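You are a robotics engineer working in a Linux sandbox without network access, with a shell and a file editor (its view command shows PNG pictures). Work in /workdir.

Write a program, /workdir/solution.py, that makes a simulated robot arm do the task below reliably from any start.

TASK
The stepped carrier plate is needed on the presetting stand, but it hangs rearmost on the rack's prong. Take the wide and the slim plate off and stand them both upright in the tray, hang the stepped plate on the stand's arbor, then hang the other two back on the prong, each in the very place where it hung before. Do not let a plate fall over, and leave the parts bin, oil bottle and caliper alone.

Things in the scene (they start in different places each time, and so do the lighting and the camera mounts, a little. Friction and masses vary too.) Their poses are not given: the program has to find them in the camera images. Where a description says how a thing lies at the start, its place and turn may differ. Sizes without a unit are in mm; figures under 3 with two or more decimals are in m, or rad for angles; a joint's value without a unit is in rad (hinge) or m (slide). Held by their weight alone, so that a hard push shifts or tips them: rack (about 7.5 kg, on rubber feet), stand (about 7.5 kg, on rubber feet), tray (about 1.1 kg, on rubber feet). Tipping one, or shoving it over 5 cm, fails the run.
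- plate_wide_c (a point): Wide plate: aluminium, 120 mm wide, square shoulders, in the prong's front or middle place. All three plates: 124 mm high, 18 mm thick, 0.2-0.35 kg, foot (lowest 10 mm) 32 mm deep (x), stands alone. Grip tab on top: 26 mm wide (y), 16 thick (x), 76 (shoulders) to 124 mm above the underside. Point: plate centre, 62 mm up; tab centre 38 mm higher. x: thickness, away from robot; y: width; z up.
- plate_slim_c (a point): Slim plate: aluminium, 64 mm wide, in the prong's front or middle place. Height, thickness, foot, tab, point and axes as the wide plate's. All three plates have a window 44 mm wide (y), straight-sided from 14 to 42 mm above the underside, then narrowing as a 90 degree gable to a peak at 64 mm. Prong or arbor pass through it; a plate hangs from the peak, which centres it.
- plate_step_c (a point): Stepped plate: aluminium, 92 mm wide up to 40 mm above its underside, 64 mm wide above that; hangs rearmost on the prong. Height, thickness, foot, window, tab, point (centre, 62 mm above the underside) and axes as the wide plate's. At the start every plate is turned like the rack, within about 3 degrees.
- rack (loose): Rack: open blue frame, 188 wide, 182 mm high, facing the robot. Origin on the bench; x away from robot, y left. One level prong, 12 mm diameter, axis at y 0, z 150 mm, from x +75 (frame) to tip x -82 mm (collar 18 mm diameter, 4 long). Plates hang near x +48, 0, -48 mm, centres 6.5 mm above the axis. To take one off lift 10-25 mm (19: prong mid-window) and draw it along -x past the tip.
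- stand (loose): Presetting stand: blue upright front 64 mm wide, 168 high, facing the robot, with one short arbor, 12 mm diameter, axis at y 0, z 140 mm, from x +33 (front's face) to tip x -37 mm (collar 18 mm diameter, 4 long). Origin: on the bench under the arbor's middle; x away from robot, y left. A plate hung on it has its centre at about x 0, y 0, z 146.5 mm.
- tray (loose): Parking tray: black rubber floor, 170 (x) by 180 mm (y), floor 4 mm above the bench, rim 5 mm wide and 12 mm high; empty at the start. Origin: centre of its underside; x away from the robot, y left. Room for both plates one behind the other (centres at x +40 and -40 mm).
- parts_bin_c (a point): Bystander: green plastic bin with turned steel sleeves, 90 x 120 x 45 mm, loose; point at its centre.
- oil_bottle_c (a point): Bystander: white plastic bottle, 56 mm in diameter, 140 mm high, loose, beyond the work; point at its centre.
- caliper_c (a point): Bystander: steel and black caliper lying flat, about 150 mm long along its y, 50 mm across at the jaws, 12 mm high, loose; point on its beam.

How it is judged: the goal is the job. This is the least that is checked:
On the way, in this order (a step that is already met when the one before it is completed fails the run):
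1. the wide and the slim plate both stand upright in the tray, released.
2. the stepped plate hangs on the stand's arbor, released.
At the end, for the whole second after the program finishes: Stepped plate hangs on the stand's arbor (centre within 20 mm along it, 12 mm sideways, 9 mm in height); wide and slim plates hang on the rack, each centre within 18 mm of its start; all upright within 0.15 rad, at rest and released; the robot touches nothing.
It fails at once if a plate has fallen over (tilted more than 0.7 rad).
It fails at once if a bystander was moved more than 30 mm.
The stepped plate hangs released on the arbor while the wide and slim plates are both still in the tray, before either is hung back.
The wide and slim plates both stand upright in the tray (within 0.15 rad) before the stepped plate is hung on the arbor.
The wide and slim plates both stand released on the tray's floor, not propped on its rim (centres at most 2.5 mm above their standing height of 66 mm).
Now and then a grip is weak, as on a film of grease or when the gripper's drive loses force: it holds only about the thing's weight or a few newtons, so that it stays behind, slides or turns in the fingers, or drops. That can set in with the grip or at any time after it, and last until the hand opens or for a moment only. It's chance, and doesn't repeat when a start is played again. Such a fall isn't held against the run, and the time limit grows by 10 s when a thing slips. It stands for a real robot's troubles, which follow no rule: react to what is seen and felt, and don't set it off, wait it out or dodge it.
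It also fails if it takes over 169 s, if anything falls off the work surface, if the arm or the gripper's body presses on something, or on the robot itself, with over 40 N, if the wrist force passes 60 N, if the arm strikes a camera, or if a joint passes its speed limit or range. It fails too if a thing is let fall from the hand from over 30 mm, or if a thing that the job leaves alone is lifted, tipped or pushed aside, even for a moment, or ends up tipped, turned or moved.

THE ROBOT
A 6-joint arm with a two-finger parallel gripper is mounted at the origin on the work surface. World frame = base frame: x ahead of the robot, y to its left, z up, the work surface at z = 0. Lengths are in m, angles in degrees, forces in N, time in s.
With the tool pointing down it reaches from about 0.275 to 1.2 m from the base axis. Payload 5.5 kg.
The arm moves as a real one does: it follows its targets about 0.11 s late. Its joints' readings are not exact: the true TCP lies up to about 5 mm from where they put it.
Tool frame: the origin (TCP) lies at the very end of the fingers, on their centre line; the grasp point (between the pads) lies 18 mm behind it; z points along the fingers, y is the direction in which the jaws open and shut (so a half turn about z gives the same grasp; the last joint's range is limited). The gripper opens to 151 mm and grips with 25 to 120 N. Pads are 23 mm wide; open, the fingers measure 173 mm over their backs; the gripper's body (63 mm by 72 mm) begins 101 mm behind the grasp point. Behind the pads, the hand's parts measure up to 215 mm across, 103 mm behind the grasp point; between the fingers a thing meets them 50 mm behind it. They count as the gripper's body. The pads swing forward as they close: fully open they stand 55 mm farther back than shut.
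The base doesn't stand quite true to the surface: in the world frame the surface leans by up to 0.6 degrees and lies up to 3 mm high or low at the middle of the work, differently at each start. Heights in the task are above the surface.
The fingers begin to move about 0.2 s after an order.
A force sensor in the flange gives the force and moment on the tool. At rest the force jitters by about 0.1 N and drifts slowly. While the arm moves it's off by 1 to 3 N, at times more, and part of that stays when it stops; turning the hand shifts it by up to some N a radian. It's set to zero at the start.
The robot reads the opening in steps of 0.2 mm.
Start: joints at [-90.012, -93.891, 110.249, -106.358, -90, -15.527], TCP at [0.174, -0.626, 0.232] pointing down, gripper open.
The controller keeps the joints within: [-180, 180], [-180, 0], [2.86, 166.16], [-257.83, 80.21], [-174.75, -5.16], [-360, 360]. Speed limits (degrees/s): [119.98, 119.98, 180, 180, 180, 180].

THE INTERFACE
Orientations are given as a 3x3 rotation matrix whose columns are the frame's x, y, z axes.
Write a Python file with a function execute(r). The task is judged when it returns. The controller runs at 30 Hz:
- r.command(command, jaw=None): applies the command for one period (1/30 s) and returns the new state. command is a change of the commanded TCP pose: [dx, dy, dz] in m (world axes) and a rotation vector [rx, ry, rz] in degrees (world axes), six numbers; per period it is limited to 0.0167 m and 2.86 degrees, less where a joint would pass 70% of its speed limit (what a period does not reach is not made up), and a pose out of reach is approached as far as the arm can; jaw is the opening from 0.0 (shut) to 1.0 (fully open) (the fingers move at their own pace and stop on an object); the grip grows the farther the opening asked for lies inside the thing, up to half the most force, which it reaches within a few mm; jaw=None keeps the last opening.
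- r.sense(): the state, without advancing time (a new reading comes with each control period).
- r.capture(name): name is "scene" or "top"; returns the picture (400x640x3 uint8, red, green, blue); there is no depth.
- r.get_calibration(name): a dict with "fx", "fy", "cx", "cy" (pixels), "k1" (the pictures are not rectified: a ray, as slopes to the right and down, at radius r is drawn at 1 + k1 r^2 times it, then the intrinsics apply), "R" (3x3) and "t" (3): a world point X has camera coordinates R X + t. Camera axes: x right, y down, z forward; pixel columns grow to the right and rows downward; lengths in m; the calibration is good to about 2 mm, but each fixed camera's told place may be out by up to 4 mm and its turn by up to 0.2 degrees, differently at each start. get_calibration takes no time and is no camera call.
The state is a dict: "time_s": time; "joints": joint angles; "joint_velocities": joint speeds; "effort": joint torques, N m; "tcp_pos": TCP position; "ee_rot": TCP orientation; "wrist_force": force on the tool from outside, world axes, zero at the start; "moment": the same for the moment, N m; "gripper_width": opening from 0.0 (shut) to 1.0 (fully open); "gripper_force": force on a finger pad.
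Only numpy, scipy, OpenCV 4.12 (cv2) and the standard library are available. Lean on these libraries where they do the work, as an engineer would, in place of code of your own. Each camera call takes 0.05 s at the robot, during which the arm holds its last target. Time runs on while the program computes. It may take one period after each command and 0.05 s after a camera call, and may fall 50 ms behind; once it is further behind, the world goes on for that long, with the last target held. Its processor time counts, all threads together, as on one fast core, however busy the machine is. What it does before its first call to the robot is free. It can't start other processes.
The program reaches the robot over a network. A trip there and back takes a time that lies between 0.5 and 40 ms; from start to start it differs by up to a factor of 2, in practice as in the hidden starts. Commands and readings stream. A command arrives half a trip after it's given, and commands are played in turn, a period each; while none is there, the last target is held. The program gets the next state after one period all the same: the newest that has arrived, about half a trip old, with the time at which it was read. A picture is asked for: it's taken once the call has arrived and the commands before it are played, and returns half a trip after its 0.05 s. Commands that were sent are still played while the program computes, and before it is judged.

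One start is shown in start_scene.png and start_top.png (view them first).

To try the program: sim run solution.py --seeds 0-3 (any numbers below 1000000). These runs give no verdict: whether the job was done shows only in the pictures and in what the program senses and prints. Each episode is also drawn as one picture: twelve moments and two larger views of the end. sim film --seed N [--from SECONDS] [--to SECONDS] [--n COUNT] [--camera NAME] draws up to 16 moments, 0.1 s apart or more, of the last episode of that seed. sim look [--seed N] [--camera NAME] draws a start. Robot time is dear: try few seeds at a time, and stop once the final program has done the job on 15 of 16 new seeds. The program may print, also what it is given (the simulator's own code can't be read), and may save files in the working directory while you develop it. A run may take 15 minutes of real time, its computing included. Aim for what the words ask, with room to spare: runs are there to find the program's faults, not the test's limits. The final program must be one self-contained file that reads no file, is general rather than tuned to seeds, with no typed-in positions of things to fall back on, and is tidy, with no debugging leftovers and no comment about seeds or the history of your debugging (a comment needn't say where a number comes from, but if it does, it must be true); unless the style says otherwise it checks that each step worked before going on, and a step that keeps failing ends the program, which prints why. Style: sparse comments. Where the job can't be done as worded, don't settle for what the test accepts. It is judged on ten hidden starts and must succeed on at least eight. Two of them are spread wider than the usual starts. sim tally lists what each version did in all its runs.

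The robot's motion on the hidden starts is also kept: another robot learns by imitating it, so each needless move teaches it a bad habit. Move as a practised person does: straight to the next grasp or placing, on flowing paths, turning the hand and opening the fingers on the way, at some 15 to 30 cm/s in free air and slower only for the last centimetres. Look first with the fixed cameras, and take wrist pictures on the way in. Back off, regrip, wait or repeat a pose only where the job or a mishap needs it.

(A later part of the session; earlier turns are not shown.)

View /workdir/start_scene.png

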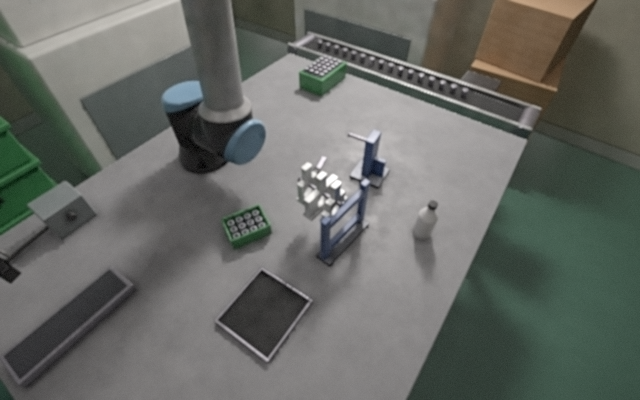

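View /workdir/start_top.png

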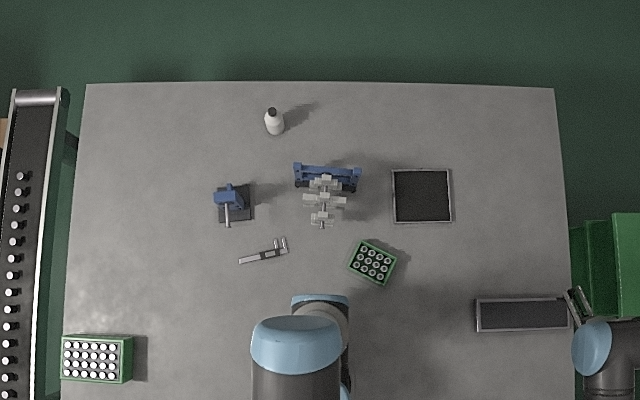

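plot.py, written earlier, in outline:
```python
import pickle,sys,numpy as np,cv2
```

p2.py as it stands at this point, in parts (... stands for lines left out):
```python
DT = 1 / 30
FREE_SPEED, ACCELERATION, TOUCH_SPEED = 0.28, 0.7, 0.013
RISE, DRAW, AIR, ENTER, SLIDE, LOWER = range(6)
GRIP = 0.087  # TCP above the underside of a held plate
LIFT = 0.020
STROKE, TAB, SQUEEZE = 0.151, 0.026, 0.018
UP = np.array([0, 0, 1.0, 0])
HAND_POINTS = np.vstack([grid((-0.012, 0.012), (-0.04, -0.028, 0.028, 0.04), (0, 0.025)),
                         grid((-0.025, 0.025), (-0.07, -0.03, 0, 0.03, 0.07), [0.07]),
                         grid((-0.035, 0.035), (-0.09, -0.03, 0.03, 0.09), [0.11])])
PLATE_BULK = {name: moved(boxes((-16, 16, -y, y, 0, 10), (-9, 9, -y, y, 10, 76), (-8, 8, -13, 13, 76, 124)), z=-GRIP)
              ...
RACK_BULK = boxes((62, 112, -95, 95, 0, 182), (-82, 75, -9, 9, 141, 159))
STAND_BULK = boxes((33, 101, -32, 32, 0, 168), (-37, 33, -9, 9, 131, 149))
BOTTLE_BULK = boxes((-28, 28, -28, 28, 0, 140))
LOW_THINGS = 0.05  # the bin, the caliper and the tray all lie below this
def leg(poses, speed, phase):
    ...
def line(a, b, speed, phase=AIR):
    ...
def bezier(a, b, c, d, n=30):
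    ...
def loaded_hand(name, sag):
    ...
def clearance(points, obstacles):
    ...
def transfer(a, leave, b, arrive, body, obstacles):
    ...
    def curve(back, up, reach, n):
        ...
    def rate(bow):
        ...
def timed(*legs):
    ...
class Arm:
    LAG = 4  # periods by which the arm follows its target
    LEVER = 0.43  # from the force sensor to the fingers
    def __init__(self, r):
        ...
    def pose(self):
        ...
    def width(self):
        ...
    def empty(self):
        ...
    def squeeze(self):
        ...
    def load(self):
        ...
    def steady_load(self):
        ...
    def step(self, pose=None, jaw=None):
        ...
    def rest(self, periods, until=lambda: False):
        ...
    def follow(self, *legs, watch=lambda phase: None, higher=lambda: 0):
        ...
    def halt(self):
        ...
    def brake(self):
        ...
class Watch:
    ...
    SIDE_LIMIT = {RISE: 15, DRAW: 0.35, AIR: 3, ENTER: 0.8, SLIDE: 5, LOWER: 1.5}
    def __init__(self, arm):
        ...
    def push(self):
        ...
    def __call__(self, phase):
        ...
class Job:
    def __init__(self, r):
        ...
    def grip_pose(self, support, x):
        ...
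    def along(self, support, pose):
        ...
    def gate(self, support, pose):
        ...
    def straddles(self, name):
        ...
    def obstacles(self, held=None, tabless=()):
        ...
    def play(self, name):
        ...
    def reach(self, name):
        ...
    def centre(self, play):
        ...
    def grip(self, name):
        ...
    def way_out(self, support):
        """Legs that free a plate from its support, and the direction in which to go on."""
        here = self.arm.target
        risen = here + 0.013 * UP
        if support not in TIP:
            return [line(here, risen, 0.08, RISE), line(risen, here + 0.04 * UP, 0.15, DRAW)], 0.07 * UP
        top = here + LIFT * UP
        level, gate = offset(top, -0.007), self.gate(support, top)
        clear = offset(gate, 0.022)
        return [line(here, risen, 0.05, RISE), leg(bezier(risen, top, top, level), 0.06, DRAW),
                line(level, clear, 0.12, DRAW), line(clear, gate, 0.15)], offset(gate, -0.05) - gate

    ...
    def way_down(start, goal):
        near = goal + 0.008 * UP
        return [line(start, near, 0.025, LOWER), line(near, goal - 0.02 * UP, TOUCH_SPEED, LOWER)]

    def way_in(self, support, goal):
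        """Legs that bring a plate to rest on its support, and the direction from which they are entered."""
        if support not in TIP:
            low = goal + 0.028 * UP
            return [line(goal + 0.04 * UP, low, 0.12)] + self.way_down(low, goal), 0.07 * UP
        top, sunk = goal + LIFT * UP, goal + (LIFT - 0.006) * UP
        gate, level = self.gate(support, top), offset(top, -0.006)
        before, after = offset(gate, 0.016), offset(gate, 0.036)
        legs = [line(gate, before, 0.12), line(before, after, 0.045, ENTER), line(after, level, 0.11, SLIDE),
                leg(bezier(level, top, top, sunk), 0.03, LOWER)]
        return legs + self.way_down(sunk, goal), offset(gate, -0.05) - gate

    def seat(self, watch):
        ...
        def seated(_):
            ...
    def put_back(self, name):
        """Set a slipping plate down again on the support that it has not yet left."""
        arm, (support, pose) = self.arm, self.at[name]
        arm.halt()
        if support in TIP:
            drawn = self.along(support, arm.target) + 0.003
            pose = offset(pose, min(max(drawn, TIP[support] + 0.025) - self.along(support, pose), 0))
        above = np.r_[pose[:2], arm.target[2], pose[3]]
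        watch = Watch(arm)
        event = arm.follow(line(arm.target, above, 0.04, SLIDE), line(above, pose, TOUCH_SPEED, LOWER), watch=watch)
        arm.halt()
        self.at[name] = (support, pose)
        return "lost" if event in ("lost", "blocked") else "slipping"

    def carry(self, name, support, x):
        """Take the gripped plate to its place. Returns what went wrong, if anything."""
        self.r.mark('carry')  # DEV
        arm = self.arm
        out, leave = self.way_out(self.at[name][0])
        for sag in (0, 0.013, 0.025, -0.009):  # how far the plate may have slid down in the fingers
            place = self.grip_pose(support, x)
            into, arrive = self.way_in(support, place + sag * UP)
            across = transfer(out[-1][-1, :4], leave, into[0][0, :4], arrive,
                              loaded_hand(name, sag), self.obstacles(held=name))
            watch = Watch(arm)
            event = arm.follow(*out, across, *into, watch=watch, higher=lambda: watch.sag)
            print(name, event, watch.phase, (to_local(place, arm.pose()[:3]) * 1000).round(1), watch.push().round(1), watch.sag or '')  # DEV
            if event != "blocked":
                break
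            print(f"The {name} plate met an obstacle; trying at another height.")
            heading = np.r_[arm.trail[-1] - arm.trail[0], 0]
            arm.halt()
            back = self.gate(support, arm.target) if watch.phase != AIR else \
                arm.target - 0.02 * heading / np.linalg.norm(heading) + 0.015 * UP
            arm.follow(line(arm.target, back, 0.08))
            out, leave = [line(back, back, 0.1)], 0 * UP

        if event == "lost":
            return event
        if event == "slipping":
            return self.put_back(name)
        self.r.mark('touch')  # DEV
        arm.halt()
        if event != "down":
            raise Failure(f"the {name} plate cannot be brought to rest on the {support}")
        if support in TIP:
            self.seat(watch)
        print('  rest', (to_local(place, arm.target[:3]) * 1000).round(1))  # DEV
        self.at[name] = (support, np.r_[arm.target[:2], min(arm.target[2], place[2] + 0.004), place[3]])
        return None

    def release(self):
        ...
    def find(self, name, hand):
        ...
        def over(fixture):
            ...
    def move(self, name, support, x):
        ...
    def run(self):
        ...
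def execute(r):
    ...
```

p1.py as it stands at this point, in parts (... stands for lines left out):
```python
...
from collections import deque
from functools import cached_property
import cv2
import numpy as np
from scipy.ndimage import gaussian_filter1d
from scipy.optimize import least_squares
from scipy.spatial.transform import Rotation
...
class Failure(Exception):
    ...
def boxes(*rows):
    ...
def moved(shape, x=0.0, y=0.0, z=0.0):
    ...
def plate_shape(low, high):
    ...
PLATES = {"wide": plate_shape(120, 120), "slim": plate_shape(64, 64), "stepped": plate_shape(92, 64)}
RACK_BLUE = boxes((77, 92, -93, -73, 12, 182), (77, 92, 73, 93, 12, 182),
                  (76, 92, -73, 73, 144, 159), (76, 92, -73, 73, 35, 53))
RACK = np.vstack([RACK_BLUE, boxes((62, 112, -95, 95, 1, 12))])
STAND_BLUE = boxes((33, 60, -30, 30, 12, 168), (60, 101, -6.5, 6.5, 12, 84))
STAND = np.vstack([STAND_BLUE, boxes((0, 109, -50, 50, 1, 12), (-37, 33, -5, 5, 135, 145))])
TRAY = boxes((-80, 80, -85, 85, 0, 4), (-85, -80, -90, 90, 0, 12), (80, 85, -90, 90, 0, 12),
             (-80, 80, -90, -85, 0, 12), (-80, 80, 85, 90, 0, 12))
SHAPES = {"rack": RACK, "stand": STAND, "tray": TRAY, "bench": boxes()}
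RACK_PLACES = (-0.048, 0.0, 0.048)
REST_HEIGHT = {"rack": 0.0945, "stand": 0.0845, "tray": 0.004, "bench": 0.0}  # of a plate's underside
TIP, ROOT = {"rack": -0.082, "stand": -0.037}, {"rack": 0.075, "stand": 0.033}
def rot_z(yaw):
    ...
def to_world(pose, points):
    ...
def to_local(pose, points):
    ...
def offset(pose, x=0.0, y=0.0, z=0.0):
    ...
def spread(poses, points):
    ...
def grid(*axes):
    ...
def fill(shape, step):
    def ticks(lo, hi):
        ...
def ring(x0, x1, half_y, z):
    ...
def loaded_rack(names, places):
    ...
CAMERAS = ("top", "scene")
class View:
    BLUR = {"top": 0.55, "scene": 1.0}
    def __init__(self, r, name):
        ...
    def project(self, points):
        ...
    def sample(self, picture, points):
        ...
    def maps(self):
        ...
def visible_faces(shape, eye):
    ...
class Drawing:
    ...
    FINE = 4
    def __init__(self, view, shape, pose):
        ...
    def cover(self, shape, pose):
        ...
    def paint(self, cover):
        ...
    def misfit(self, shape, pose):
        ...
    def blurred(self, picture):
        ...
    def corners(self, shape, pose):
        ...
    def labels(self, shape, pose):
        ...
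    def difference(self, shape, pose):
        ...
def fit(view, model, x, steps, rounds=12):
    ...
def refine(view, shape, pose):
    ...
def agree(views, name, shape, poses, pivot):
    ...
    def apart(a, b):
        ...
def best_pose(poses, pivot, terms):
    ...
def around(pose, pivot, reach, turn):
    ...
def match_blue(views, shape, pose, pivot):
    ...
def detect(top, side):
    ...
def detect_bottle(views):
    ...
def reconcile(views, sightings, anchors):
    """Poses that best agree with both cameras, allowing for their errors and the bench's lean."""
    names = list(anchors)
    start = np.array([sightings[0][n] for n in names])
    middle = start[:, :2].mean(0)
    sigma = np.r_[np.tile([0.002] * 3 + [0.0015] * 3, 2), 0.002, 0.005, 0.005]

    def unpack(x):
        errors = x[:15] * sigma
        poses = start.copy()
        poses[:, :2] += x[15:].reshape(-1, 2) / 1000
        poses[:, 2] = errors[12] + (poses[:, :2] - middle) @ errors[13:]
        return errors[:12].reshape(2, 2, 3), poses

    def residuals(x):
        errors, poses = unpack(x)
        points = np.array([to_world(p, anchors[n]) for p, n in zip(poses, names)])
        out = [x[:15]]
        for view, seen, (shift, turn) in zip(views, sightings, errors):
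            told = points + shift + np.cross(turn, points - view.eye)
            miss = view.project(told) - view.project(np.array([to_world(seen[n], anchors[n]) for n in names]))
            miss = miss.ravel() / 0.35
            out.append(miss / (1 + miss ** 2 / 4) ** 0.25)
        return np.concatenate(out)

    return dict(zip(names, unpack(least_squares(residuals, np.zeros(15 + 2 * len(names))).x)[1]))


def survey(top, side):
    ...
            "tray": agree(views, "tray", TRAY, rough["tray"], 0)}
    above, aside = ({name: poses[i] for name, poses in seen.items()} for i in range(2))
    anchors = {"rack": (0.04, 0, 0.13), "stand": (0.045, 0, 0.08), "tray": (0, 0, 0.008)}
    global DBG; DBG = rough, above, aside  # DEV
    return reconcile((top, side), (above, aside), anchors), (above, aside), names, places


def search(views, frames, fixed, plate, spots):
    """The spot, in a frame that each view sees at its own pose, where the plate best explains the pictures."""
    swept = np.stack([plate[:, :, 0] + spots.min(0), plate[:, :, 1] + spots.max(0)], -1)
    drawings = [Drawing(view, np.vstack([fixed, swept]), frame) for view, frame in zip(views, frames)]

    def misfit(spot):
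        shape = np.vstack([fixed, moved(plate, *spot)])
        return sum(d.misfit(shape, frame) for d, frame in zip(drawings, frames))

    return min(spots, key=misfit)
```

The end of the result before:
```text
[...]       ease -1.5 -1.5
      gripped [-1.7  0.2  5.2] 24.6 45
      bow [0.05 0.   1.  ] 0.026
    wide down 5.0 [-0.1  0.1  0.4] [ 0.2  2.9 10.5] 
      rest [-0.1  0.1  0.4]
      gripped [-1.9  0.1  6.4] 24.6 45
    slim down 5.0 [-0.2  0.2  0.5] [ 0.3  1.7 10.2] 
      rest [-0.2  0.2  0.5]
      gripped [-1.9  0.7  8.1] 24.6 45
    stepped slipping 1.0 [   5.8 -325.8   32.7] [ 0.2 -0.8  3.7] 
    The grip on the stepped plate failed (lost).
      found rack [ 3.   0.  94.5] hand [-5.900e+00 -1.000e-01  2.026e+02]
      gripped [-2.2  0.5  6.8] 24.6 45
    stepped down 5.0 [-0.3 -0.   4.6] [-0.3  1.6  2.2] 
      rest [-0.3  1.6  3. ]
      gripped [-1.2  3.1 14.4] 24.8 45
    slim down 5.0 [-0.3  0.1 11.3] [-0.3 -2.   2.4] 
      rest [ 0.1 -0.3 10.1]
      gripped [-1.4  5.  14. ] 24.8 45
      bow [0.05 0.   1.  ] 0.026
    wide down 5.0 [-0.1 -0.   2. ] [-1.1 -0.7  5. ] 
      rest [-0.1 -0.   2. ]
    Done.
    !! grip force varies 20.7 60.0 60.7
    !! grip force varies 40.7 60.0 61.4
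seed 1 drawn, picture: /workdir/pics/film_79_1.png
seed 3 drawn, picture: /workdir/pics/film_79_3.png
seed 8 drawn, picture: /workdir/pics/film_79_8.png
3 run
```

```bash
cd /workdir; python3 - <<'E'
from plot import *
import glob
np.set_printoptions(precision=1,suppress=True,linewidth=200)
for f in sorted(glob.glob('data/L*.pk')):
    A,marks,_,_=load(f[6:10]); lo=[];air=[];re=[];pk=[]
    for (i,m),(j,m2) in zip(marks,marks[1:]):
        Fz=A['F'][:,2]
        if m=='carry' and m2=='touch':
            seg=Fz[j-30:j-2]; lo.append(max(seg[k:].max()-seg[k-3:k].mean() for k in range(3,12))); air.append(np.ptp(Fz[i+20:j-30])); pk.append(Fz[j-1:j+3].max()-Fz[j-12:j-3].mean())
        if m.startswith('reach'): re.append(Fz[i:j].max()-Fz[i-1 if i else 0])
    if lo: print(f[6:10],'lower noise',np.array(lo),'peak',np.array(pk),'air',np.max(air).round(1),'reach',np.max(re).round(1))
E
```

```text
0055 lower noise [0.7 0.5 1.1 0.5 0.5] peak [17.1 21.7 14.1  8.1  4.9] air 5.9 reach 2.6
1662 lower noise [0.9 0.8 0.9 0.9 0.7] peak [17.1 24.5  4.5  9.   6.4] air 3.8 reach 2.2
20e2 lower noise [0.7 0.9 1.  0.4 0.2] peak [20.8 21.   4.7 12.6 10.1] air 3.6 reach 2.1
2c0d lower noise [0.2 0.4 0.6 0.6 0.9] peak [22.2 21.3 13.3 13.9 11.1] air 3.5 reach 1.8
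3640 lower noise [0.6 0.7 0.8 0.4 0.7] peak [14.7 26.7  4.7  6.9  7. ] air 3.9 reach 2.1
3ad4 lower noise [0.8 0.4 1.4 2.3 0.8] peak [21.9 22.9  4.8 15.8 10.8] air 5.5 reach 2.5
6a66 lower noise [0.8 0.6 0.5 0.6 0.8] peak [16.8 14.4  4.9  7.7  6.4] air 4.2 reach 2.2
7c63 lower noise [0.5 0.7 0.5 0.6 0.6] peak [19.  20.4  4.8 10.8  8.4] air 3.2 reach 2.0
c3e9 lower noise [0.9 0.4 0.6 0.5 0.5] peak [16.5 19.5  6.1  6.4  6.4] air 3.6 reach 2.0
e1dc lower noise [0.6 0.8 1.2 0.5 0.6] peak [15.8 19.1  5.1  5.9  6.1] air 4.6 reach 2.1
f126 lower noise [1.2 0.5 1.4 0.6 1.2] peak [42.9 20.5  6.7 16.3 11.1] air 5.2 reach 2.0
f2d1 lower noise [0.8 0.8 1.  0.8 0.7] peak [22.4 25.4  4.2 14.3 11.1] air 4.2 reach 2.5
```

```bash
cd /workdir; python3 - <<'E'
s=open('p2.py').read()
s=s.replace("line(start, near, 0.025, LOWER)","line(start, near, 0.02, LOWER)").replace("low = goal + 0.028 * UP","low = goal + 0.026 * UP")
s=s.replace('''        clear = offset(gate, 0.022)
''','''        tip = offset(gate, 0.039)
''').replace("line(level, clear, 0.12, DRAW), line(clear, gate, 0.15)","line(level, tip, 0.12, DRAW), line(tip, gate, 0.15)")
a=s.index("        above = np.r_[pose[:2]"); b=s.index("    def carry(")
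s=s[:a]+'''        above = np.r_[pose[:2], arm.target[2], pose[3]]
        arm.follow(line(arm.target, above, 0.04, SLIDE), line(above, pose, TOUCH_SPEED, LOWER), watch=Watch(arm))
        arm.halt()
        self.at[name] = (support, pose)
        return "lost" if arm.empty() else "slipping"

'''+s[b:]
s=s.replace('''        if event == "slipping":
            return self.put_back(name)''','''        if event == "slipping":
            return self.put_back(name)''')
a=s.index("    def find("); b=s.index("    def move(")
s=s[:a]+'''    def beneath(self, hand):
        """What a plate that leaves the hand at this pose comes down on."""
        for support in TIP:
            x, y, z = to_local(self.fixtures[support], hand[:3])
            if TIP[support] - 0.02 < x < ROOT[support] and abs(y) < 0.02 and z < REST_HEIGHT[support] + GRIP + 0.06:
                return support
        return "tray" if np.abs(to_local(self.fixtures["tray"], hand[:3])[:2]).max() < 0.08 else "bench"

    def look(self, views, name, support, near):
        """The likeliest upright place of the plate on a support: its evidence, the support and the grip pose."""
        fixture = "tray" if support == "bench" else support
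        frame = np.r_[near[:2], self.fixtures[fixture][2], near[3]] if support == "bench" else self.fixtures[support]
        frames = [frame + seen[fixture] - self.fixtures[fixture] for seen in self.sightings]
        if support in TIP:
            spots = grid(np.arange(TIP[support] + 0.013, ROOT[support] - 0.015, 0.003), [0], [REST_HEIGHT[support]])
        else:
            steps = np.linspace(-0.03, 0.03, 13)
            spots = grid(steps, steps, [REST_HEIGHT[support]]) + to_local(frame, near[:3]) * [1, 1, 0]
        fixed = SHAPES[support]
        for other, (on, pose) in self.at.items():
            if on == support and other != name:
                x, y, z = to_local(frame, pose[:3])
                fixed = np.vstack([fixed, moved(PLATES[other], x, y, z - GRIP)])
                spots = spots[np.abs(spots[:, 0] - x) > 0.03]
        if not len(spots):
            return -np.inf, support, near
        evidence, spot = search(views, frames, fixed, PLATES[name], spots)
        print('  look', support, round(evidence), (spot * 1000).round(1))  # DEV
        return evidence, support, offset(frame, *spot + [0, 0, GRIP])

    def find(self, name, hand):
        """Swing the arm out of the cameras' view, and look below where the plate was lost and where it was before."""
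        self.r.mark('find')  # DEV
        arm = self.arm
        high = arm.target + max(0.32 - arm.target[2], 0.05) * UP
        first, middle, last = (np.r_[rot_z(a) @ high[:3], high[3] + a] for a in (0.15, 0.5, 0.9))
        arm.follow(leg(bezier(arm.target, high, high, first), FREE_SPEED, AIR),
                   leg(bezier(first, middle, middle, last), FREE_SPEED, AIR))
        arm.rest(Arm.LAG)
        views = [View(self.r, camera) for camera in CAMERAS]
        finds = [self.look(views, name, *place) for place in ((self.beneath(hand), hand), self.at[name])]
        self.at[name] = max(finds, key=lambda found: found[0])[1:]
        self.unsure.add(name)

'''+s[b:]
open('p2.py','w').write(s)
s=open('p1.py').read()
a=s.index("def search(")
s=s[:a]+'''def search(views, frames, fixed, plate, spots):
    """The spot where the plate best explains the pictures, and by how much. Each view has its pose of the frame."""
    swept = np.stack([plate[:, :, 0] + spots.min(0), plate[:, :, 1] + spots.max(0)], -1)
    drawings = [Drawing(view, np.vstack([fixed, swept]), frame) for view, frame in zip(views, frames)]
    misfits = [sum(d.misfit(np.vstack([fixed, moved(plate, *spot)]), frame) for d, frame in zip(drawings, frames))
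               for spot in spots]
    return np.median(misfits) - min(misfits), spots[np.argmin(misfits)]
'''
s=s.replace('''    start = np.array([sightings[0][n] for n in names])
''','''    start = np.array([sightings[0][n] for n in names])
    start[:, 3] = np.average([[seen[n][3] for n in names] for seen in sightings], 0, weights=(2, 1))
''')
open('p1.py','w').write(s)
E
cat > build.sh <<'E'
cat p1.py p2.py | grep -v '# DEV' > solution.py
E
sh build.sh; cat solution.py; awk 'length>120{print FILENAME": "FNR}' solution.py
```

```bash
cd /workdir; (cat p1.py p2.py; sed "s/^FAULTS={}/FAULTS={'f2d1':[(2,50,12),(4,0,20)],'7c63':[(3,45,3),(4,0,20)]}/" wrap.py) > dev.py; sim run dev.py --seeds 9,11
```

```text
"""Move the stepped plate from the rack to the stand, parking the other two in the tray."""
from collections import deque
from functools import cached_property

import cv2
import numpy as np
from scipy.ndimage import gaussian_filter1d
from scipy.optimize import least_squares
from scipy.spatial.transform import Rotation

cv2.setNumThreads(1)


class Failure(Exception):
    pass


# ---------------------------------------------------------------- shapes
# A shape is a set of boxes (x, y and z ranges); a pose is (x, y, z, yaw).

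def boxes(*rows):
    return np.array(rows, float).reshape(-1, 3, 2) / 1000


def moved(shape, x=0.0, y=0.0, z=0.0):
    return shape + np.array([x, y, z])[:, None]


def plate_shape(low, high):
    a, b = low / 2, high / 2
    return boxes((-16, 16, -a, a, 0, 10), (-9, 9, -a, a, 10, 14),
                 (-9, 9, -a, -22, 14, 40), (-9, 9, 22, a, 14, 40),
                 (-9, 9, -b, -22, 40, 53), (-9, 9, 22, b, 40, 53),
                 (-9, 9, -b, b, 53, 76), (-8, 8, -13, 13, 76, 124))


PLATES = {"wide": plate_shape(120, 120), "slim": plate_shape(64, 64), "stepped": plate_shape(92, 64)}
RACK_BLUE = boxes((77, 92, -93, -73, 12, 182), (77, 92, 73, 93, 12, 182),
                  (76, 92, -73, 73, 144, 159), (76, 92, -73, 73, 35, 53))
RACK = np.vstack([RACK_BLUE, boxes((62, 112, -95, 95, 1, 12))])
STAND_BLUE = boxes((33, 60, -30, 30, 12, 168), (60, 101, -6.5, 6.5, 12, 84))
STAND = np.vstack([STAND_BLUE, boxes((0, 109, -50, 50, 1, 12), (-37, 33, -5, 5, 135, 145))])
TRAY = boxes((-80, 80, -85, 85, 0, 4), (-85, -80, -90, 90, 0, 12), (80, 85, -90, 90, 0, 12),
             (-80, 80, -90, -85, 0, 12), (-80, 80, 85, 90, 0, 12))
SHAPES = {"rack": RACK, "stand": STAND, "tray": TRAY, "bench": boxes()}
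RACK_PLACES = (-0.048, 0.0, 0.048)
REST_HEIGHT = {"rack": 0.0945, "stand": 0.0845, "tray": 0.004, "bench": 0.0}  # of a plate's underside
TIP, ROOT = {"rack": -0.082, "stand": -0.037}, {"rack": 0.075, "stand": 0.033}


def rot_z(yaw):
    c, s = np.cos(yaw), np.sin(yaw)
    return np.array([[c, -s, 0], [s, c, 0], [0, 0, 1]])


def to_world(pose, points):
    return np.asarray(points) @ rot_z(pose[3]).T + pose[:3]


def to_local(pose, points):
    return (np.asarray(points) - pose[:3]) @ rot_z(pose[3])


def offset(pose, x=0.0, y=0.0, z=0.0):
    return np.r_[to_world(pose, (x, y, z)), pose[3]]


def spread(poses, points):
    """The points as placed by each of many poses."""
    c, s = np.cos(poses[:, 3:]), np.sin(poses[:, 3:])
    x, y, z = points.T
    return np.stack([c * x - s * y, s * x + c * y, z + 0 * c], -1) + poses[:, None, :3]


def grid(*axes):
    return np.stack(np.meshgrid(*axes), -1).reshape(-1, len(axes))


def fill(shape, step):
    def ticks(lo, hi):
        n = max(1, round((hi - lo) / step))
        return lo + (np.arange(n) + 0.5) / n * (hi - lo)
    return np.vstack([grid(*[ticks(*span) for span in box]) for box in shape])


def ring(x0, x1, half_y, z):
    t = np.linspace(0.08, 0.92, 7)
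    return np.vstack([grid((x0, x1), half_y * (2 * t - 1), [z]), grid(x0 + (x1 - x0) * t, (-half_y, half_y), [z])])


def loaded_rack(names, places):
    hung = [moved(PLATES[n], x, 0, REST_HEIGHT["rack"]) for n, x in zip(names, places)]
    tip = boxes((-82, 1000 * places[0] - 9, -5, 5, 147.5, 156))
    return np.vstack([RACK, tip] + hung)


# ---------------------------------------------------------------- vision

CAMERAS = ("top", "scene")


class View:
    BLUR = {"top": 0.55, "scene": 1.0}

    def __init__(self, r, name):
        cal = r.get_calibration(name)
        self.R, self.t, self.k1 = np.array(cal["R"]), np.array(cal["t"]), cal["k1"]
        self.focal, self.centre = np.array([cal["fx"], cal["fy"]]), np.array([cal["cx"], cal["cy"]])
        self.eye = -self.R.T @ self.t
        self.blur = self.BLUR[name]
        self.image = np.float32(r.capture(name))

    def project(self, points):
        q = points @ self.R.T + self.t
        p = q[..., :2] / q[..., 2:]
        return p * (1 + self.k1 * (p[..., :1] ** 2 + p[..., 1:] ** 2)) * self.focal + self.centre

    def sample(self, picture, points):
        return cv2.remap(picture, np.float32(self.project(points)), None, cv2.INTER_LINEAR,
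                         borderMode=cv2.BORDER_REPLICATE)

    @cached_property
    def maps(self):
        smooth = cv2.GaussianBlur(self.image, (0, 0), 0.8)
        red, green, blue = cv2.split(smooth / np.median(smooth[100:300:4, 160:480:4], (0, 1)))
        blueness = np.clip((blue - (red + green) / 2) / (blue + 0.2) / 0.3 - 0.15, 0, 1)
        return blueness, np.log(np.clip((red + green + blue) / 3, 0.3, 1.6))


def visible_faces(shape, eye):
    """Corners of the faces turned to the eye, as indices into the shape, hindmost first."""
    lo, hi = shape[:, :, 0], shape[:, :, 1]
    below = hi[:, None] <= lo[None] + 1e-6
    above = below.transpose(1, 0, 2)
    hides = (below & (eye < hi)[:, None]) | (above & (eye > lo)[:, None])
    hides = (hides == (below | above)).all(2) & hides.any(2)
    order, left = [], np.ones(len(shape), bool)
    while left.any():
        order.append(np.argmin(np.where(left, hides[:, left].sum(1), np.inf)))
        left[order[-1]] = False
    square = np.array([[0, 0, 0], [0, 1, 0], [0, 1, 1], [0, 0, 1]])
    return np.array([6 * i + np.arange(0, 6, 2) + np.roll(square + [side, 0, 0], axis, 1)
                     for i in order for axis in range(3) for side in (0, 1)
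                     if (eye[axis] - shape[i, axis, side]) * (side - 0.5) > 0])


class Drawing:
    """A shape drawn over a picture's background, each face in the colour that fits the picture best."""
    FINE = 4

    def __init__(self, view, shape, pose):
        self.view = view
        uv = view.project(to_world(pose, np.vstack([grid(*box) for box in shape])))
        limit = np.array(view.image.shape[1::-1])
        self.origin = np.clip(uv.min(0) - 6, 0, limit - 8).astype(int)
        end = np.clip(uv.max(0) + 8, self.origin + 8, limit).astype(int)
        self.size = tuple(end - self.origin)
        self.patch = view.image[self.origin[1]:end[1], self.origin[0]:end[0]]

        cover = self.cover(shape, pose)
        free = np.float32(cover[..., :1] > 0.97)
        known = np.dstack([self.patch * free, free])
        near = cv2.GaussianBlur(known, (0, 0), 1.5) + 0.02 * cv2.blur(known, (41, 41))
        self.background = near[..., :3] / (near[..., 3:] + 1e-9)
        self.mask = cv2.dilate(np.uint8(cover[..., 0] < 0.9), np.ones((3, 3))) > 0
        self.paint(cover)

    def cover(self, shape, pose):
        """Each pixel's shares of background and of every face."""
        self.faces = visible_faces(shape, to_local(pose, self.view.eye))
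        (w, h), n, fine = self.size, len(self.faces) + 1, self.FINE
        pixel = np.arange(h * fine)[:, None] // fine * w + np.arange(w * fine) // fine
        counts = np.bincount((pixel * n + self.labels(shape, pose)).ravel(), minlength=h * w * n)
        return self.blurred(np.float32(counts.reshape(h, w, n)) / fine ** 2)

    def paint(self, cover):
        a = cover[self.mask][:, 1:]
        b = (self.patch - cover[..., :1] * self.background)[self.mask]
        colours = np.linalg.solve(a.T @ a + 0.2 * np.eye(a.shape[1]), a.T @ b + 0.2 * self.patch.mean((0, 1)))
        self.palette = np.zeros((256, 1, 4), np.uint8)
        self.palette[0, 0, 3] = 255
        self.palette[1:len(colours) + 1, 0, :3] = np.clip(colours, 0, 255)

    def misfit(self, shape, pose):
        """How badly another shape, lying within this one's outline, explains the same pixels."""
        self.paint(self.cover(shape, pose))
        return np.log1p((self.difference(shape, pose) ** 2).mean(1) / 144).sum()

    def blurred(self, picture):
        return cv2.GaussianBlur(picture, (5, 5), self.view.blur)

    def corners(self, shape, pose):
        return self.view.project(to_world(pose, shape.ravel()[self.faces]))

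    def labels(self, shape, pose):
        labels = np.zeros((self.size[1] * self.FINE, self.size[0] * self.FINE), np.uint8)
        quads = (self.corners(shape, pose) - self.origin + 0.5) * self.FINE - 0.5
        for label, quad in enumerate(np.int32(np.round(quads * 16)), 1):
            cv2.fillConvexPoly(labels, quad, label, shift=4)
        return labels

    def difference(self, shape, pose):
        drawn = cv2.LUT(cv2.merge([self.labels(shape, pose)] * 4), self.palette)
        drawn = self.blurred(np.float32(cv2.resize(drawn, self.size, interpolation=cv2.INTER_AREA)))
        return (drawn[..., :3] + drawn[..., 3:] / 255 * self.background - self.patch)[self.mask]


def fit(view, model, x, steps, rounds=12):
    """Gauss-Newton fit of model(x) -> (shape, pose); the colours are refitted every round."""
    x, steps = np.array(x, float), np.array(steps)
    for _ in range(rounds):
        d = Drawing(view, *model(x))
        res = d.difference(*model(x))
        jac = np.stack([(d.difference(*model(x + s)) - d.difference(*model(x - s))).ravel() / 2
                        for s in np.diag(steps)])
        weighted = jac * np.repeat(1 / (1 + (res ** 2).mean(1) / 144), 3)
        change = -1.5 * np.linalg.solve(weighted @ jac.T + 50 * np.eye(len(x)), weighted @ res.ravel())
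        x += np.clip(change, -3, 3) * steps
        if np.abs(change).max() < 0.2:
            break
    return x


def refine(view, shape, pose):
    x = fit(view, lambda x: (shape, np.insert(x, 2, 0)), pose[[0, 1, 3]], (0.001, 0.001, 0.01))
    return np.insert(x, 2, 0)


def agree(views, name, shape, poses, pivot):
    """Fit the shape in each view. If the views disagree, fit again from further starts."""
    def apart(a, b):
        return max(np.linalg.norm(offset(a, pivot)[:2] - offset(b, pivot)[:2]) / 0.02, abs(a[3] - b[3]) / 0.04)

    poses = [refine(view, shape, pose) for view, pose in zip(views, poses)]
    if apart(*poses) > 1:
        starts = [offset(offset(pose, pivot) + [0, 0, 0, turn], -pivot) for pose in poses for turn in (-0.12, 0, 0.12)]
        for i, view in enumerate(views):
            outline = Drawing(view, shape + [-0.01, 0.01], poses[i])
            poses[i] = min((refine(view, shape, start) for start in starts), key=lambda p: outline.misfit(shape, p))
    if apart(*poses) > 2.5:
        raise Failure(f"the cameras disagree about the {name}")
    return poses


def best_pose(poses, pivot, terms):
    """The best of the poses, given at x = pivot; a term is (view, picture, points, weight)."""
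    poses = np.c_[spread(poses, np.array([[-pivot, 0, 0]]))[:, 0], poses[:, 3]]
    score = sum(w * view.sample(picture, spread(poses, points)).mean(1) for view, picture, points, w in terms)
    return poses[score.argmax()], score.max()


def around(pose, pivot, reach, turn):
    t = np.linspace(-1, 1, 9)
    return offset(pose, pivot) + grid(t * reach, t * reach, [0], np.linspace(-1, 1, 13) * np.radians(turn))


def match_blue(views, shape, pose, pivot):
    """Turn and shift the shape's silhouette onto the blue in the pictures. Returns a pose for each view."""
    results = []
    for yaw in np.radians(np.arange(-42, 43, 3)):
        turned = offset(np.r_[offset(pose, pivot)[:3], yaw], -pivot)
        total, poses = 0, []
        for view in views:
            hulls = [view.project(to_world(turned, grid(*box))) for box in shape]
            low, high = np.floor(np.min(hulls, (0, 1))) - 5, np.ceil(np.max(hulls, (0, 1))) + 6
            mask = np.zeros(np.int32(high - low)[::-1], np.uint8)
            for hull in hulls:
                cv2.fillConvexPoly(mask, cv2.convexHull(np.int32((hull - low) * 16)), 255, shift=4)
            patch = cv2.getRectSubPix(view.maps[0], tuple(np.int32(high - low) + 16), tuple((low + high - 1) / 2))
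            match = cv2.matchTemplate(patch, cv2.GaussianBlur(np.float32(mask), (0, 0), 1.2), cv2.TM_CCOEFF_NORMED)
            _, score, _, where = cv2.minMaxLoc(match)
            uv = view.project(to_world(turned, [(pivot, 0, 0.1)]) + 0.001 * np.eye(3)[[2, 0, 1]] * [1, 1, 0])
            total += score
            poses.append(turned + np.r_[0.001 * np.linalg.solve((uv[1:] - uv[0]).T, np.array(where) - 8), 0, 0])
        results.append((total, poses))
    return max(results, key=lambda result: result[0])[1]


def detect(top, side):
    """Rough poses of rack, stand and tray in each view, from blueness and darkness."""
    (blue, shade), (side_blue, side_shade) = top.maps, side.maps
    area = grid(np.arange(0.3, 0.95, 0.01), np.arange(-0.62, 0.62, 0.01), [0], [0])
    spots = area[top.sample(blue, area[:, None, :3] + [0, 0, 0.15])[:, 0] > 0.2]
    found = {}
    for name, shape, pivot in (("rack", RACK_BLUE, 0.085), ("stand", STAND_BLUE, 0.046)):
        if not len(spots):
            raise Failure(f"cannot see the {name}")
        points = fill(shape, 0.018)
        turned = np.vstack([spots + [0, 0, 0, a] for a in np.radians(np.arange(-40, 41, 5))])
        pose, score = best_pose(turned, pivot, [(top, blue, points, 1), (side, side_blue, points, 0.5)])
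        if score < 0.25:
            raise Failure(f"cannot see the {name}")
        found[name] = match_blue((top, side), shape, pose, pivot)
        spots = spots[np.linalg.norm(spots[:, :2] - offset(pose, pivot)[:2], axis=1) > 0.12]

    inner, rim = ring(-0.074, 0.074, 0.079, 0.004), ring(-0.084, 0.084, 0.089, 0.012)
    floor, bench = fill(TRAY[:1] * 0.85, 0.03), ring(-0.11, 0.11, 0.115, 0)
    pose, score = best_pose(area, 0, [(top, shade, floor, -1), (top, shade, bench, 1),
                                      (side, side_shade, floor, -1), (side, side_shade, bench, 1)])
    terms = [(top, shade, inner, -1), (top, shade, rim, 1)]
    pose, _ = best_pose(around(pose, 0, 0.02, 36), 0, terms)
    pose, edge = best_pose(around(pose, 0, 0.006, 6), 0, terms)
    found["tray"] = [pose, pose]
    if score < 0.4 or edge < 0.1:
        raise Failure("cannot see the tray")
    return found


def detect_bottle(views):
    """The bottle's pose, from its small dark cap on a bright body; None if the cap does not stand out."""
    cap = grid((-0.004, 0.004), (-0.004, 0.004), [0.134])
    angles = np.linspace(0, 2 * np.pi, 10, endpoint=False)
    around_cap = np.c_[0.027 * np.cos(angles), 0.027 * np.sin(angles), np.full(10, 0.13)]
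    body = grid((-0.008, 0.008), (-0.008, 0.008), (0.05, 0.07))
    area = grid(np.arange(0.64, 0.95, 0.006), np.arange(-0.45, 0.45, 0.006), [0], [0])
    scores = []
    for view in views:
        shade = view.maps[1]
        dark, beside, bright = (view.sample(shade, spread(area, p)) for p in (cap, around_cap, body))
        scores.append(np.minimum(np.sort(beside, 1)[:, 2], bright.min(1)) - dark.mean(1))
    score = np.min(scores, 0)
    return area[score.argmax()] if score.max() > 0.15 else None


def reconcile(views, sightings, anchors):
    """Poses that best agree with both cameras, allowing for their errors and the bench's lean."""
    names = list(anchors)
    start = np.array([sightings[0][n] for n in names])
    start[:, 3] = np.average([[seen[n][3] for n in names] for seen in sightings], 0, weights=(2, 1))
< truncated lines 330-560 >
...f.target, here, 2 + int(np.linalg.norm((here - self.target)[:3]) / 0.012))[1:]:
            self.step(pose)

    def brake(self):
        speed = np.r_[np.median(np.diff(self.trail, axis=0)[-3:], axis=0), 0]
        for share in (0.75, 0.5, 0.25):
            self.step(self.target + share * speed)


class Watch:
    """What is felt while a plate is carried, against the load at the start of each phase."""
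    SIDE_LIMIT = {RISE: 15, DRAW: 0.35, AIR: 3, ENTER: 0.8, SLIDE: 5, LOWER: 1.5}

    def __init__(self, arm):
        self.arm, self.phase, self.zero = arm, None, None
        self.pushed = self.slack = 0
        self.sag = 0  # guess at how far the plate slid while the grip was slack

    def push(self):
        return self.arm.load() - self.zero

    def __call__(self, phase):
        if phase != self.phase:
            self.phase, self.zero = phase, np.mean(list(self.arm.loads)[:-1], 0)
        if self.arm.empty():
            return "lost"
        x, y, z = self.push()
        self.pushed = self.pushed + 1 if np.hypot(x, y) > self.SIDE_LIMIT[phase] else 0
        self.slack = self.slack + 1 if self.arm.squeeze() < 40 else 0
        if self.slack and phase != LOWER:
            self.sag = min(self.sag + 0.003, 0.009)
        if phase == LOWER:
            return "down" if z > 3 or self.pushed else None
        if phase in (RISE, DRAW):
            return "slipping" if self.pushed > 1 or self.slack > 4 else None
        return "blocked" if self.pushed or abs(z) > 12 else None


# ---------------------------------------------------------------- job

class Job:
    def __init__(self, r):
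        self.r = r
        views = [View(r, name) for name in CAMERAS]
        self.fixtures, self.sightings, self.names, places = survey(*views)
        self.bottle = detect_bottle(views)
        self.home = dict(zip(self.names, places))
        self.at = {n: ("rack", self.grip_pose("rack", x)) for n, x in self.home.items()}
        self.unsure = {self.names[0]}  # plates whose place is known from the cameras only
        self.rack_felt = False
        self.arm = Arm(r)

    def grip_pose(self, support, x):
        return offset(self.fixtures[support], x, 0, REST_HEIGHT[support] + GRIP)

    def along(self, support, pose):
        return to_local(self.fixtures[support], pose[:3])[0]

    def gate(self, support, pose):
        """The pose, level with the given one, in which a plate is well clear of the prong's tip."""
        return offset(pose, TIP[support] - 0.035 - self.along(support, pose))

    def straddles(self, name):
        return np.linalg.norm((self.at[name][1] - self.arm.target)[:3] * [1, 1, 0.3]) < 0.015

    def obstacles(self, held=None, tabless=()):
        found = [(RACK_BULK, self.fixtures["rack"]), (STAND_BULK, self.fixtures["stand"])]
        if self.bottle is not None:
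            found.append((BOTTLE_BULK, self.bottle))
        return found + [(PLATE_BULK[name][:2 if name in tabless else 3], pose)
                        for name, (_, pose) in self.at.items() if name != held]

    def play(self, name):
        """How far to either side of its expected place a tab may be."""
        return 0.012 if name in self.unsure else 0.005

    def reach(self, name):
        arm, goal = self.arm, self.at[name][1]
        arm.jaw = TAB + 2 * self.play(name) + 0.008
        beside = [n for n in self.names if self.straddles(n)]
        if name in beside:
            legs = [line(arm.target, goal, 0.05)]
        else:
            start, over = arm.target + 0.025 * UP * bool(beside), goal + 0.035 * UP
            across = transfer(start, (0.08 if beside else 0.01) * UP, over, 0.08 * UP,
                              HAND_POINTS, self.obstacles(tabless=beside + [name]))
            refound = self.rack_felt and name in self.unsure
            legs = [line(arm.target, start, 0.15), across, line(over, goal, 0.025 if refound else 0.09)]
        zero = arm.load()
        if arm.follow(*legs, watch=lambda _: arm.load()[2] - zero[2] > 10):
            arm.halt()
            arm.follow(line(arm.target, arm.target + 0.04 * UP, 0.1))
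            raise Failure(f"the hand struck something on its way to the {name} plate")

    def centre(self, play):
        """Close the fingers to just short of the tab, giving way sideways until it sits free between them."""
        arm, near = self.arm, TAB + 0.0005
        ramp = np.arange(TAB + 2 * play, near, -0.045 * DT)
        for i, jaw in enumerate(np.r_[ramp, np.full(14, near)]):
            arm.step(jaw=jaw)
            if i <= 6:
                zero = arm.steady_load()
                continue
            push, slack = (arm.load() - zero)[1], arm.width() - TAB
            if play > 0.01 and abs(push) > 0.15 and slack > 0.007:
                arm.jaw = TAB + 0.004
                poses, _ = timed(line(arm.target, offset(arm.target, 0, np.sign(push) * slack / 2), 0.06))
                for pose, jaw in zip(poses, np.linspace(arm.jaw, near, len(poses))):
                    arm.step(pose, jaw)
                arm.rest(10, until=lambda: arm.width() < near + 0.0003)
                break
            if slack < 0.0008:
                break
        arm.step(jaw=near)
        push = (arm.load() - zero)[1]
        if abs(push) > (0.8 if play > 0.01 else 1.5):
            side = np.sign(push)
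            arm.follow(line(arm.target, offset(arm.target, 0, side * 0.012), 0.015),
                       watch=lambda _: (arm.load() - zero)[1] * side < 0.4)
            arm.step(offset(np.r_[arm.pose()[:2], arm.target[2:]], 0, side * 0.0007))

    def grip(self, name):
        """Returns what went wrong, if anything."""
        arm, (support, pose) = self.arm, self.at[name]
        self.centre(self.play(name))
        self.unsure.discard(name)
        error = np.r_[(arm.target - pose)[:2], 0, 0]
        shares = {"rack": 1} if support == "rack" else {}
        if not self.rack_felt:
            # The error felt at the first grip is mostly common to all that the cameras have placed.
            shares.update(stand=0.8, tray=0.8)
            self.rack_felt = True
        for fixture, share in shares.items():
            self.fixtures[fixture] = self.fixtures[fixture] + share * error
        self.at = {n: (s, p + error * (n == name or s == support == "rack")) for n, (s, p) in self.at.items()}
        arm.step(arm.target + 0.0006 * UP, jaw=SQUEEZE)  # the pads swing down a little as they squeeze
        firm = arm.rest(18, until=lambda: arm.squeeze() > 45)
        if arm.empty():
            return "lost"
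        return None if firm and arm.width() < TAB + 0.002 else "weak"

    def way_out(self, support):
        """Legs that free a plate from its support, and the direction in which to go on."""
        here = self.arm.target
        risen = here + 0.013 * UP
        if support not in TIP:
            return [line(here, risen, 0.08, RISE), line(risen, here + 0.04 * UP, 0.15, DRAW)], 0.07 * UP
        top = here + LIFT * UP
        level, gate = offset(top, -0.007), self.gate(support, top)
        tip = offset(gate, 0.039)
        return [line(here, risen, 0.05, RISE), leg(bezier(risen, top, top, level), 0.06, DRAW),
                line(level, tip, 0.12, DRAW), line(tip, gate, 0.15)], offset(gate, -0.05) - gate

    @staticmethod
    def way_down(start, goal):
        near = goal + 0.008 * UP
        return [line(start, near, 0.02, LOWER), line(near, goal - 0.02 * UP, TOUCH_SPEED, LOWER)]

    def way_in(self, support, goal):
        """Legs that bring a plate to rest on its support, and the direction from which they are entered."""
        if support not in TIP:
            low = goal + 0.026 * UP
            return [line(goal + 0.04 * UP, low, 0.12)] + self.way_down(low, goal), 0.07 * UP
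        top, sunk = goal + LIFT * UP, goal + (LIFT - 0.006) * UP
        gate, level = self.gate(support, top), offset(top, -0.006)
        before, after = offset(gate, 0.016), offset(gate, 0.036)
        legs = [line(gate, before, 0.12), line(before, after, 0.045, ENTER), line(after, level, 0.11, SLIDE),
                leg(bezier(level, top, top, sunk), 0.03, LOWER)]
        return legs + self.way_down(sunk, goal), offset(gate, -0.05) - gate

    def seat(self, watch):
        """Where the prong has met one side of the gable, slide along that side into the peak."""
        arm = self.arm
        _, y, z = watch.push()
        side = np.sign(y)

        def seated(_):
            _, across, up = watch.push()
            return across * side < -1 or up - 1.5 * abs(across) > 4

        if abs(y) > 0.45 * z:
            arm.follow(line(arm.target, offset(arm.target, 0, side * 0.012, -0.012), TOUCH_SPEED), watch=seated)
            arm.halt()

    def put_back(self, name):
        """Set a slipping plate down again on the support that it has not yet left."""
        arm, (support, pose) = self.arm, self.at[name]
        arm.halt()
        if support in TIP:
            drawn = self.along(support, arm.target) + 0.003
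            pose = offset(pose, min(max(drawn, TIP[support] + 0.025) - self.along(support, pose), 0))
        above = np.r_[pose[:2], arm.target[2], pose[3]]
        arm.follow(line(arm.target, above, 0.04, SLIDE), line(above, pose, TOUCH_SPEED, LOWER), watch=Watch(arm))
        arm.halt()
        self.at[name] = (support, pose)
        return "lost" if arm.empty() else "slipping"

    def carry(self, name, support, x):
        """Take the gripped plate to its place. Returns what went wrong, if anything."""
        arm = self.arm
        out, leave = self.way_out(self.at[name][0])
        for sag in (0, 0.013, 0.025, -0.009):  # how far the plate may have slid down in the fingers
            place = self.grip_pose(support, x)
            into, arrive = self.way_in(support, place + sag * UP)
            across = transfer(out[-1][-1, :4], leave, into[0][0, :4], arrive,
                              loaded_hand(name, sag), self.obstacles(held=name))
            watch = Watch(arm)
            event = arm.follow(*out, across, *into, watch=watch, higher=lambda: watch.sag)
            if event != "blocked":
                break
            print(f"The {name} plate met an obstacle; trying at another height.")
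            heading = np.r_[arm.trail[-1] - arm.trail[0], 0]
            arm.halt()
            back = self.gate(support, arm.target) if watch.phase != AIR else \
                arm.target - 0.02 * heading / np.linalg.norm(heading) + 0.015 * UP
            arm.follow(line(arm.target, back, 0.08))
            out, leave = [line(back, back, 0.1)], 0 * UP

        if event == "lost":
            return event
        if event == "slipping":
            return self.put_back(name)
        arm.halt()
        if event != "down":
            raise Failure(f"the {name} plate cannot be brought to rest on the {support}")
        if support in TIP:
            self.seat(watch)
        self.at[name] = (support, np.r_[arm.target[:2], min(arm.target[2], place[2] + 0.004), place[3]])
        return None

    def release(self):
        arm = self.arm
        arm.jaw = TAB + 0.003
        arm.rest(3)
        arm.jaw = TAB + 0.02
        if not arm.rest(30, until=lambda: arm.width() > TAB + 0.006):
            raise Failure("the fingers do not open")

    def beneath(self, hand):
        """What a plate that leaves the hand at this pose comes down on."""
        for support in TIP:
            x, y, z = to_local(self.fixtures[support], hand[:3])
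            if TIP[support] - 0.02 < x < ROOT[support] and abs(y) < 0.02 and z < REST_HEIGHT[support] + GRIP + 0.06:
                return support
        return "tray" if np.abs(to_local(self.fixtures["tray"], hand[:3])[:2]).max() < 0.08 else "bench"

    def look(self, views, name, support, near):
        """The likeliest upright place of the plate on a support: its evidence, the support and the grip pose."""
        fixture = "tray" if support == "bench" else support
        frame = np.r_[near[:2], self.fixtures[fixture][2], near[3]] if support == "bench" else self.fixtures[support]
        frames = [frame + seen[fixture] - self.fixtures[fixture] for seen in self.sightings]
        if support in TIP:
            spots = grid(np.arange(TIP[support] + 0.013, ROOT[support] - 0.015, 0.003), [0], [REST_HEIGHT[support]])
        else:
            steps = np.linspace(-0.03, 0.03, 13)
            spots = grid(steps, steps, [REST_HEIGHT[support]]) + to_local(frame, near[:3]) * [1, 1, 0]
        fixed = SHAPES[support]
        for other, (on, pose) in self.at.items():
            if on == support and other != name:
                x, y, z = to_local(frame, pose[:3])
                fixed = np.vstack([fixed, moved(PLATES[other], x, y, z - GRIP)])
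                spots = spots[np.abs(spots[:, 0] - x) > 0.03]
        if not len(spots):
            return -np.inf, support, near
        evidence, spot = search(views, frames, fixed, PLATES[name], spots)
        return evidence, support, offset(frame, *spot + [0, 0, GRIP])

    def find(self, name, hand):
        """Swing the arm out of the cameras' view, and look below where the plate was lost and where it was before."""
        arm = self.arm
        high = arm.target + max(0.32 - arm.target[2], 0.05) * UP
        first, middle, last = (np.r_[rot_z(a) @ high[:3], high[3] + a] for a in (0.15, 0.5, 0.9))
        arm.follow(leg(bezier(arm.target, high, high, first), FREE_SPEED, AIR),
                   leg(bezier(first, middle, middle, last), FREE_SPEED, AIR))
        arm.rest(Arm.LAG)
        views = [View(self.r, camera) for camera in CAMERAS]
        finds = [self.look(views, name, *place) for place in ((self.beneath(hand), hand), self.at[name])]
        self.at[name] = max(finds, key=lambda found: found[0])[1:]
        self.unsure.add(name)

    def move(self, name, support, x):
        losses = 0
        for _ in range(5):
            self.reach(name)
            trouble = self.grip(name) or self.carry(name, support, x)
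            hand = self.arm.pose()
            if trouble == "lost":
                self.arm.brake()
            self.release()
            if not trouble:
                return
            print(f"The grip on the {name} plate failed ({trouble}).")
            if trouble == "lost":
                losses += 1
                if losses > 2:
                    raise Failure(f"the {name} plate is lost and is not found upright")
                self.find(name, hand)
        raise Failure(f"the {name} plate keeps slipping")

    def run(self):
        front, middle, rear = self.names
        self.move(front, "tray", 0.04)
        self.move(middle, "tray", -0.04)
        self.move(rear, "stand", 0)
        self.move(middle, "rack", self.home[middle])
        self.move(front, "rack", self.home[front])
        self.arm.follow(line(self.arm.target, self.arm.target + 0.07 * UP, 0.2))
        print("Done.")


def execute(r):
    try:
        Job(r).run()
    except Failure as reason:
        print("Stopped:", reason)
```

```text
seed 9: ran (64.57 s, 4.48 s of it while the program computed)
  peaks (forces smoothed over 0.04 s; joint_speed as a share of its limit): {'wrist_N': 18.13, 'joint_speed': 0.39}
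  printed:
    log f2d1
    {'rack': [499.6, 203.7, 0.4, 4.5], 'stand': [608.3, -317.2, 1.0, 7.2], 'tray': [477.2, -83.6, 0.7, -7.8]} ('slim', 'wide', 'stepped') [0.754 0.072 0.    0.   ]
      ease -2.9 -1.5
      gripped [ 0.1 -1.5 -1.2] 24.1 61
      bow [0.025 0.    1.   ] 0.026
    slim down 5.0 [-0.2  0.   1.8] [-0.5 -0.4  9.4] 
      rest [-0.2  0.   1.8]
      gripped [-0.3 -2.   0.2] 24.1 61
    wide down 5.0 [-0.2  0.1  2.8] [-0.4 -1.3  6.1] 
      rest [-0.2  0.1  2.8]
      ease -1.6 -1.5
      gripped [-1.  -0.6  3.6] 24.1 60
      bow [0.   0.05 1.  ] 0.026
    stepped slipping 0.0 [  7.  526.2  16.3] [ 1.  -0.9 -5.6] 0.009
    The grip on the stepped plate failed (slipping).
      gripped [-0.9 -0.6  3.3] 24.1 60
      bow [0.   0.05 1.  ] 0.026
    stepped down 5.0 [-0.1 -0.   5.9] [-0.1 -1.9  3.6] 
      rest [-0.  -4.5  1.8]
      ease -2.4 -1.6
      gripped [-1.5  3.   5.6] 24.1 59
    wide lost 2.0 [ -95.1 -231.    -6.9] [ 0.  -0.3  1.6] 
    The grip on the wide plate failed (lost).
      look tray 2571 [-41.6   9.8   4. ]
      look tray 2334 [-40.1   3.5   4. ]
      shift -9.9 -2.97 1.5
      gripped [-2.4  1.8 14.6] 24.8 45
    wide down 5.0 [-0.1  0.  -0.7] [-2.   0.1  6.8] 
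      rest [-0.1  0.  -0.7]
      gripped [-0.6  0.5  1. ] 24.1 60
      bow [0.025 0.    1.   ] 0.026
    slim down 5.0 [-0.2  0.1  1.9] [-0.5  2.   3. ] 
      rest [-0.2  0.7  1.2]
    Done.
seed 11: ran (61.05 s, 2.51 s of it while the program computed)
  peaks (forces smoothed over 0.04 s; joint_speed as a share of its limit): {'wrist_N': 18.34, 'joint_speed': 0.29}
  printed:
    log 7c63
    {'rack': [647.4, 47.9, -1.1, -11.0], 'stand': [477.7, 201.0, -1.7, -6.1], 'tray': [534.8, -217.5, -0.4, 0.2]} ('wide', 'slim', 'stepped') [0.742 0.186 0.    0.   ]
      gripped [ 0.3 -1.   0.8] 24.1 60
    wide down 5.0 [-0.   0.   1.8] [-0.1  1.9 10.5] 
      rest [-0.   0.   1.8]
      gripped [-0.2 -1.9 -0.1] 24.1 61
    slim down 5.0 [-0.1  0.1  0.6] [ 0.  -0.5  7.7] 
      rest [-0.1  0.1  0.6]
      gripped [-0.3 -2.1 -0.2] 24.1 60
      bow [0.05 0.   1.  ] 0.026
    stepped down 5.0 [-0.2  0.1  1. ] [-0.3  2.5  3.1] 
      rest [-0.2  1.5 -0.3]
      gripped [-1.6  1.1  5.5] 24.1 60
    slim blocked 3.0 [-88.8  -0.   19.8] [-1.7 -0.   0.2] 
    The slim plate met an obstacle; trying at another height.
    slim down 5.0 [-0.1 -0.1 18.9] [-0.2 -1.9  2.7] 
      rest [-0.1 -2.6 16.5]
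      gripped [-2.   2.6  6.8] 23.9 59
    wide lost 2.0 [   7.6 -232.6   -8.4] [ 0.  -0.3  0.8] 
    The grip on the wide plate failed (lost).
      look tray 2817 [42.3 15.1  4. ]
      look tray 2286 [45.  5.  4.]
      shift -12.2 -2.4 0.72
      ease 1.8 2.2
      gripped [-1.9  2.8  6.6] 24.1 59
    wide down 5.0 [-0.1 -0.1  0.4] [-0.4 -2.   2.4] 
      rest [-0.1 -0.6 -0.1]
    Done.
    !! grip force varies 31.4 60.0 62.5
seed 9 drawn, picture: /workdir/pics/film_81_9.png
seed 11 drawn, picture: /workdir/pics/film_81_11.png
2 run
```

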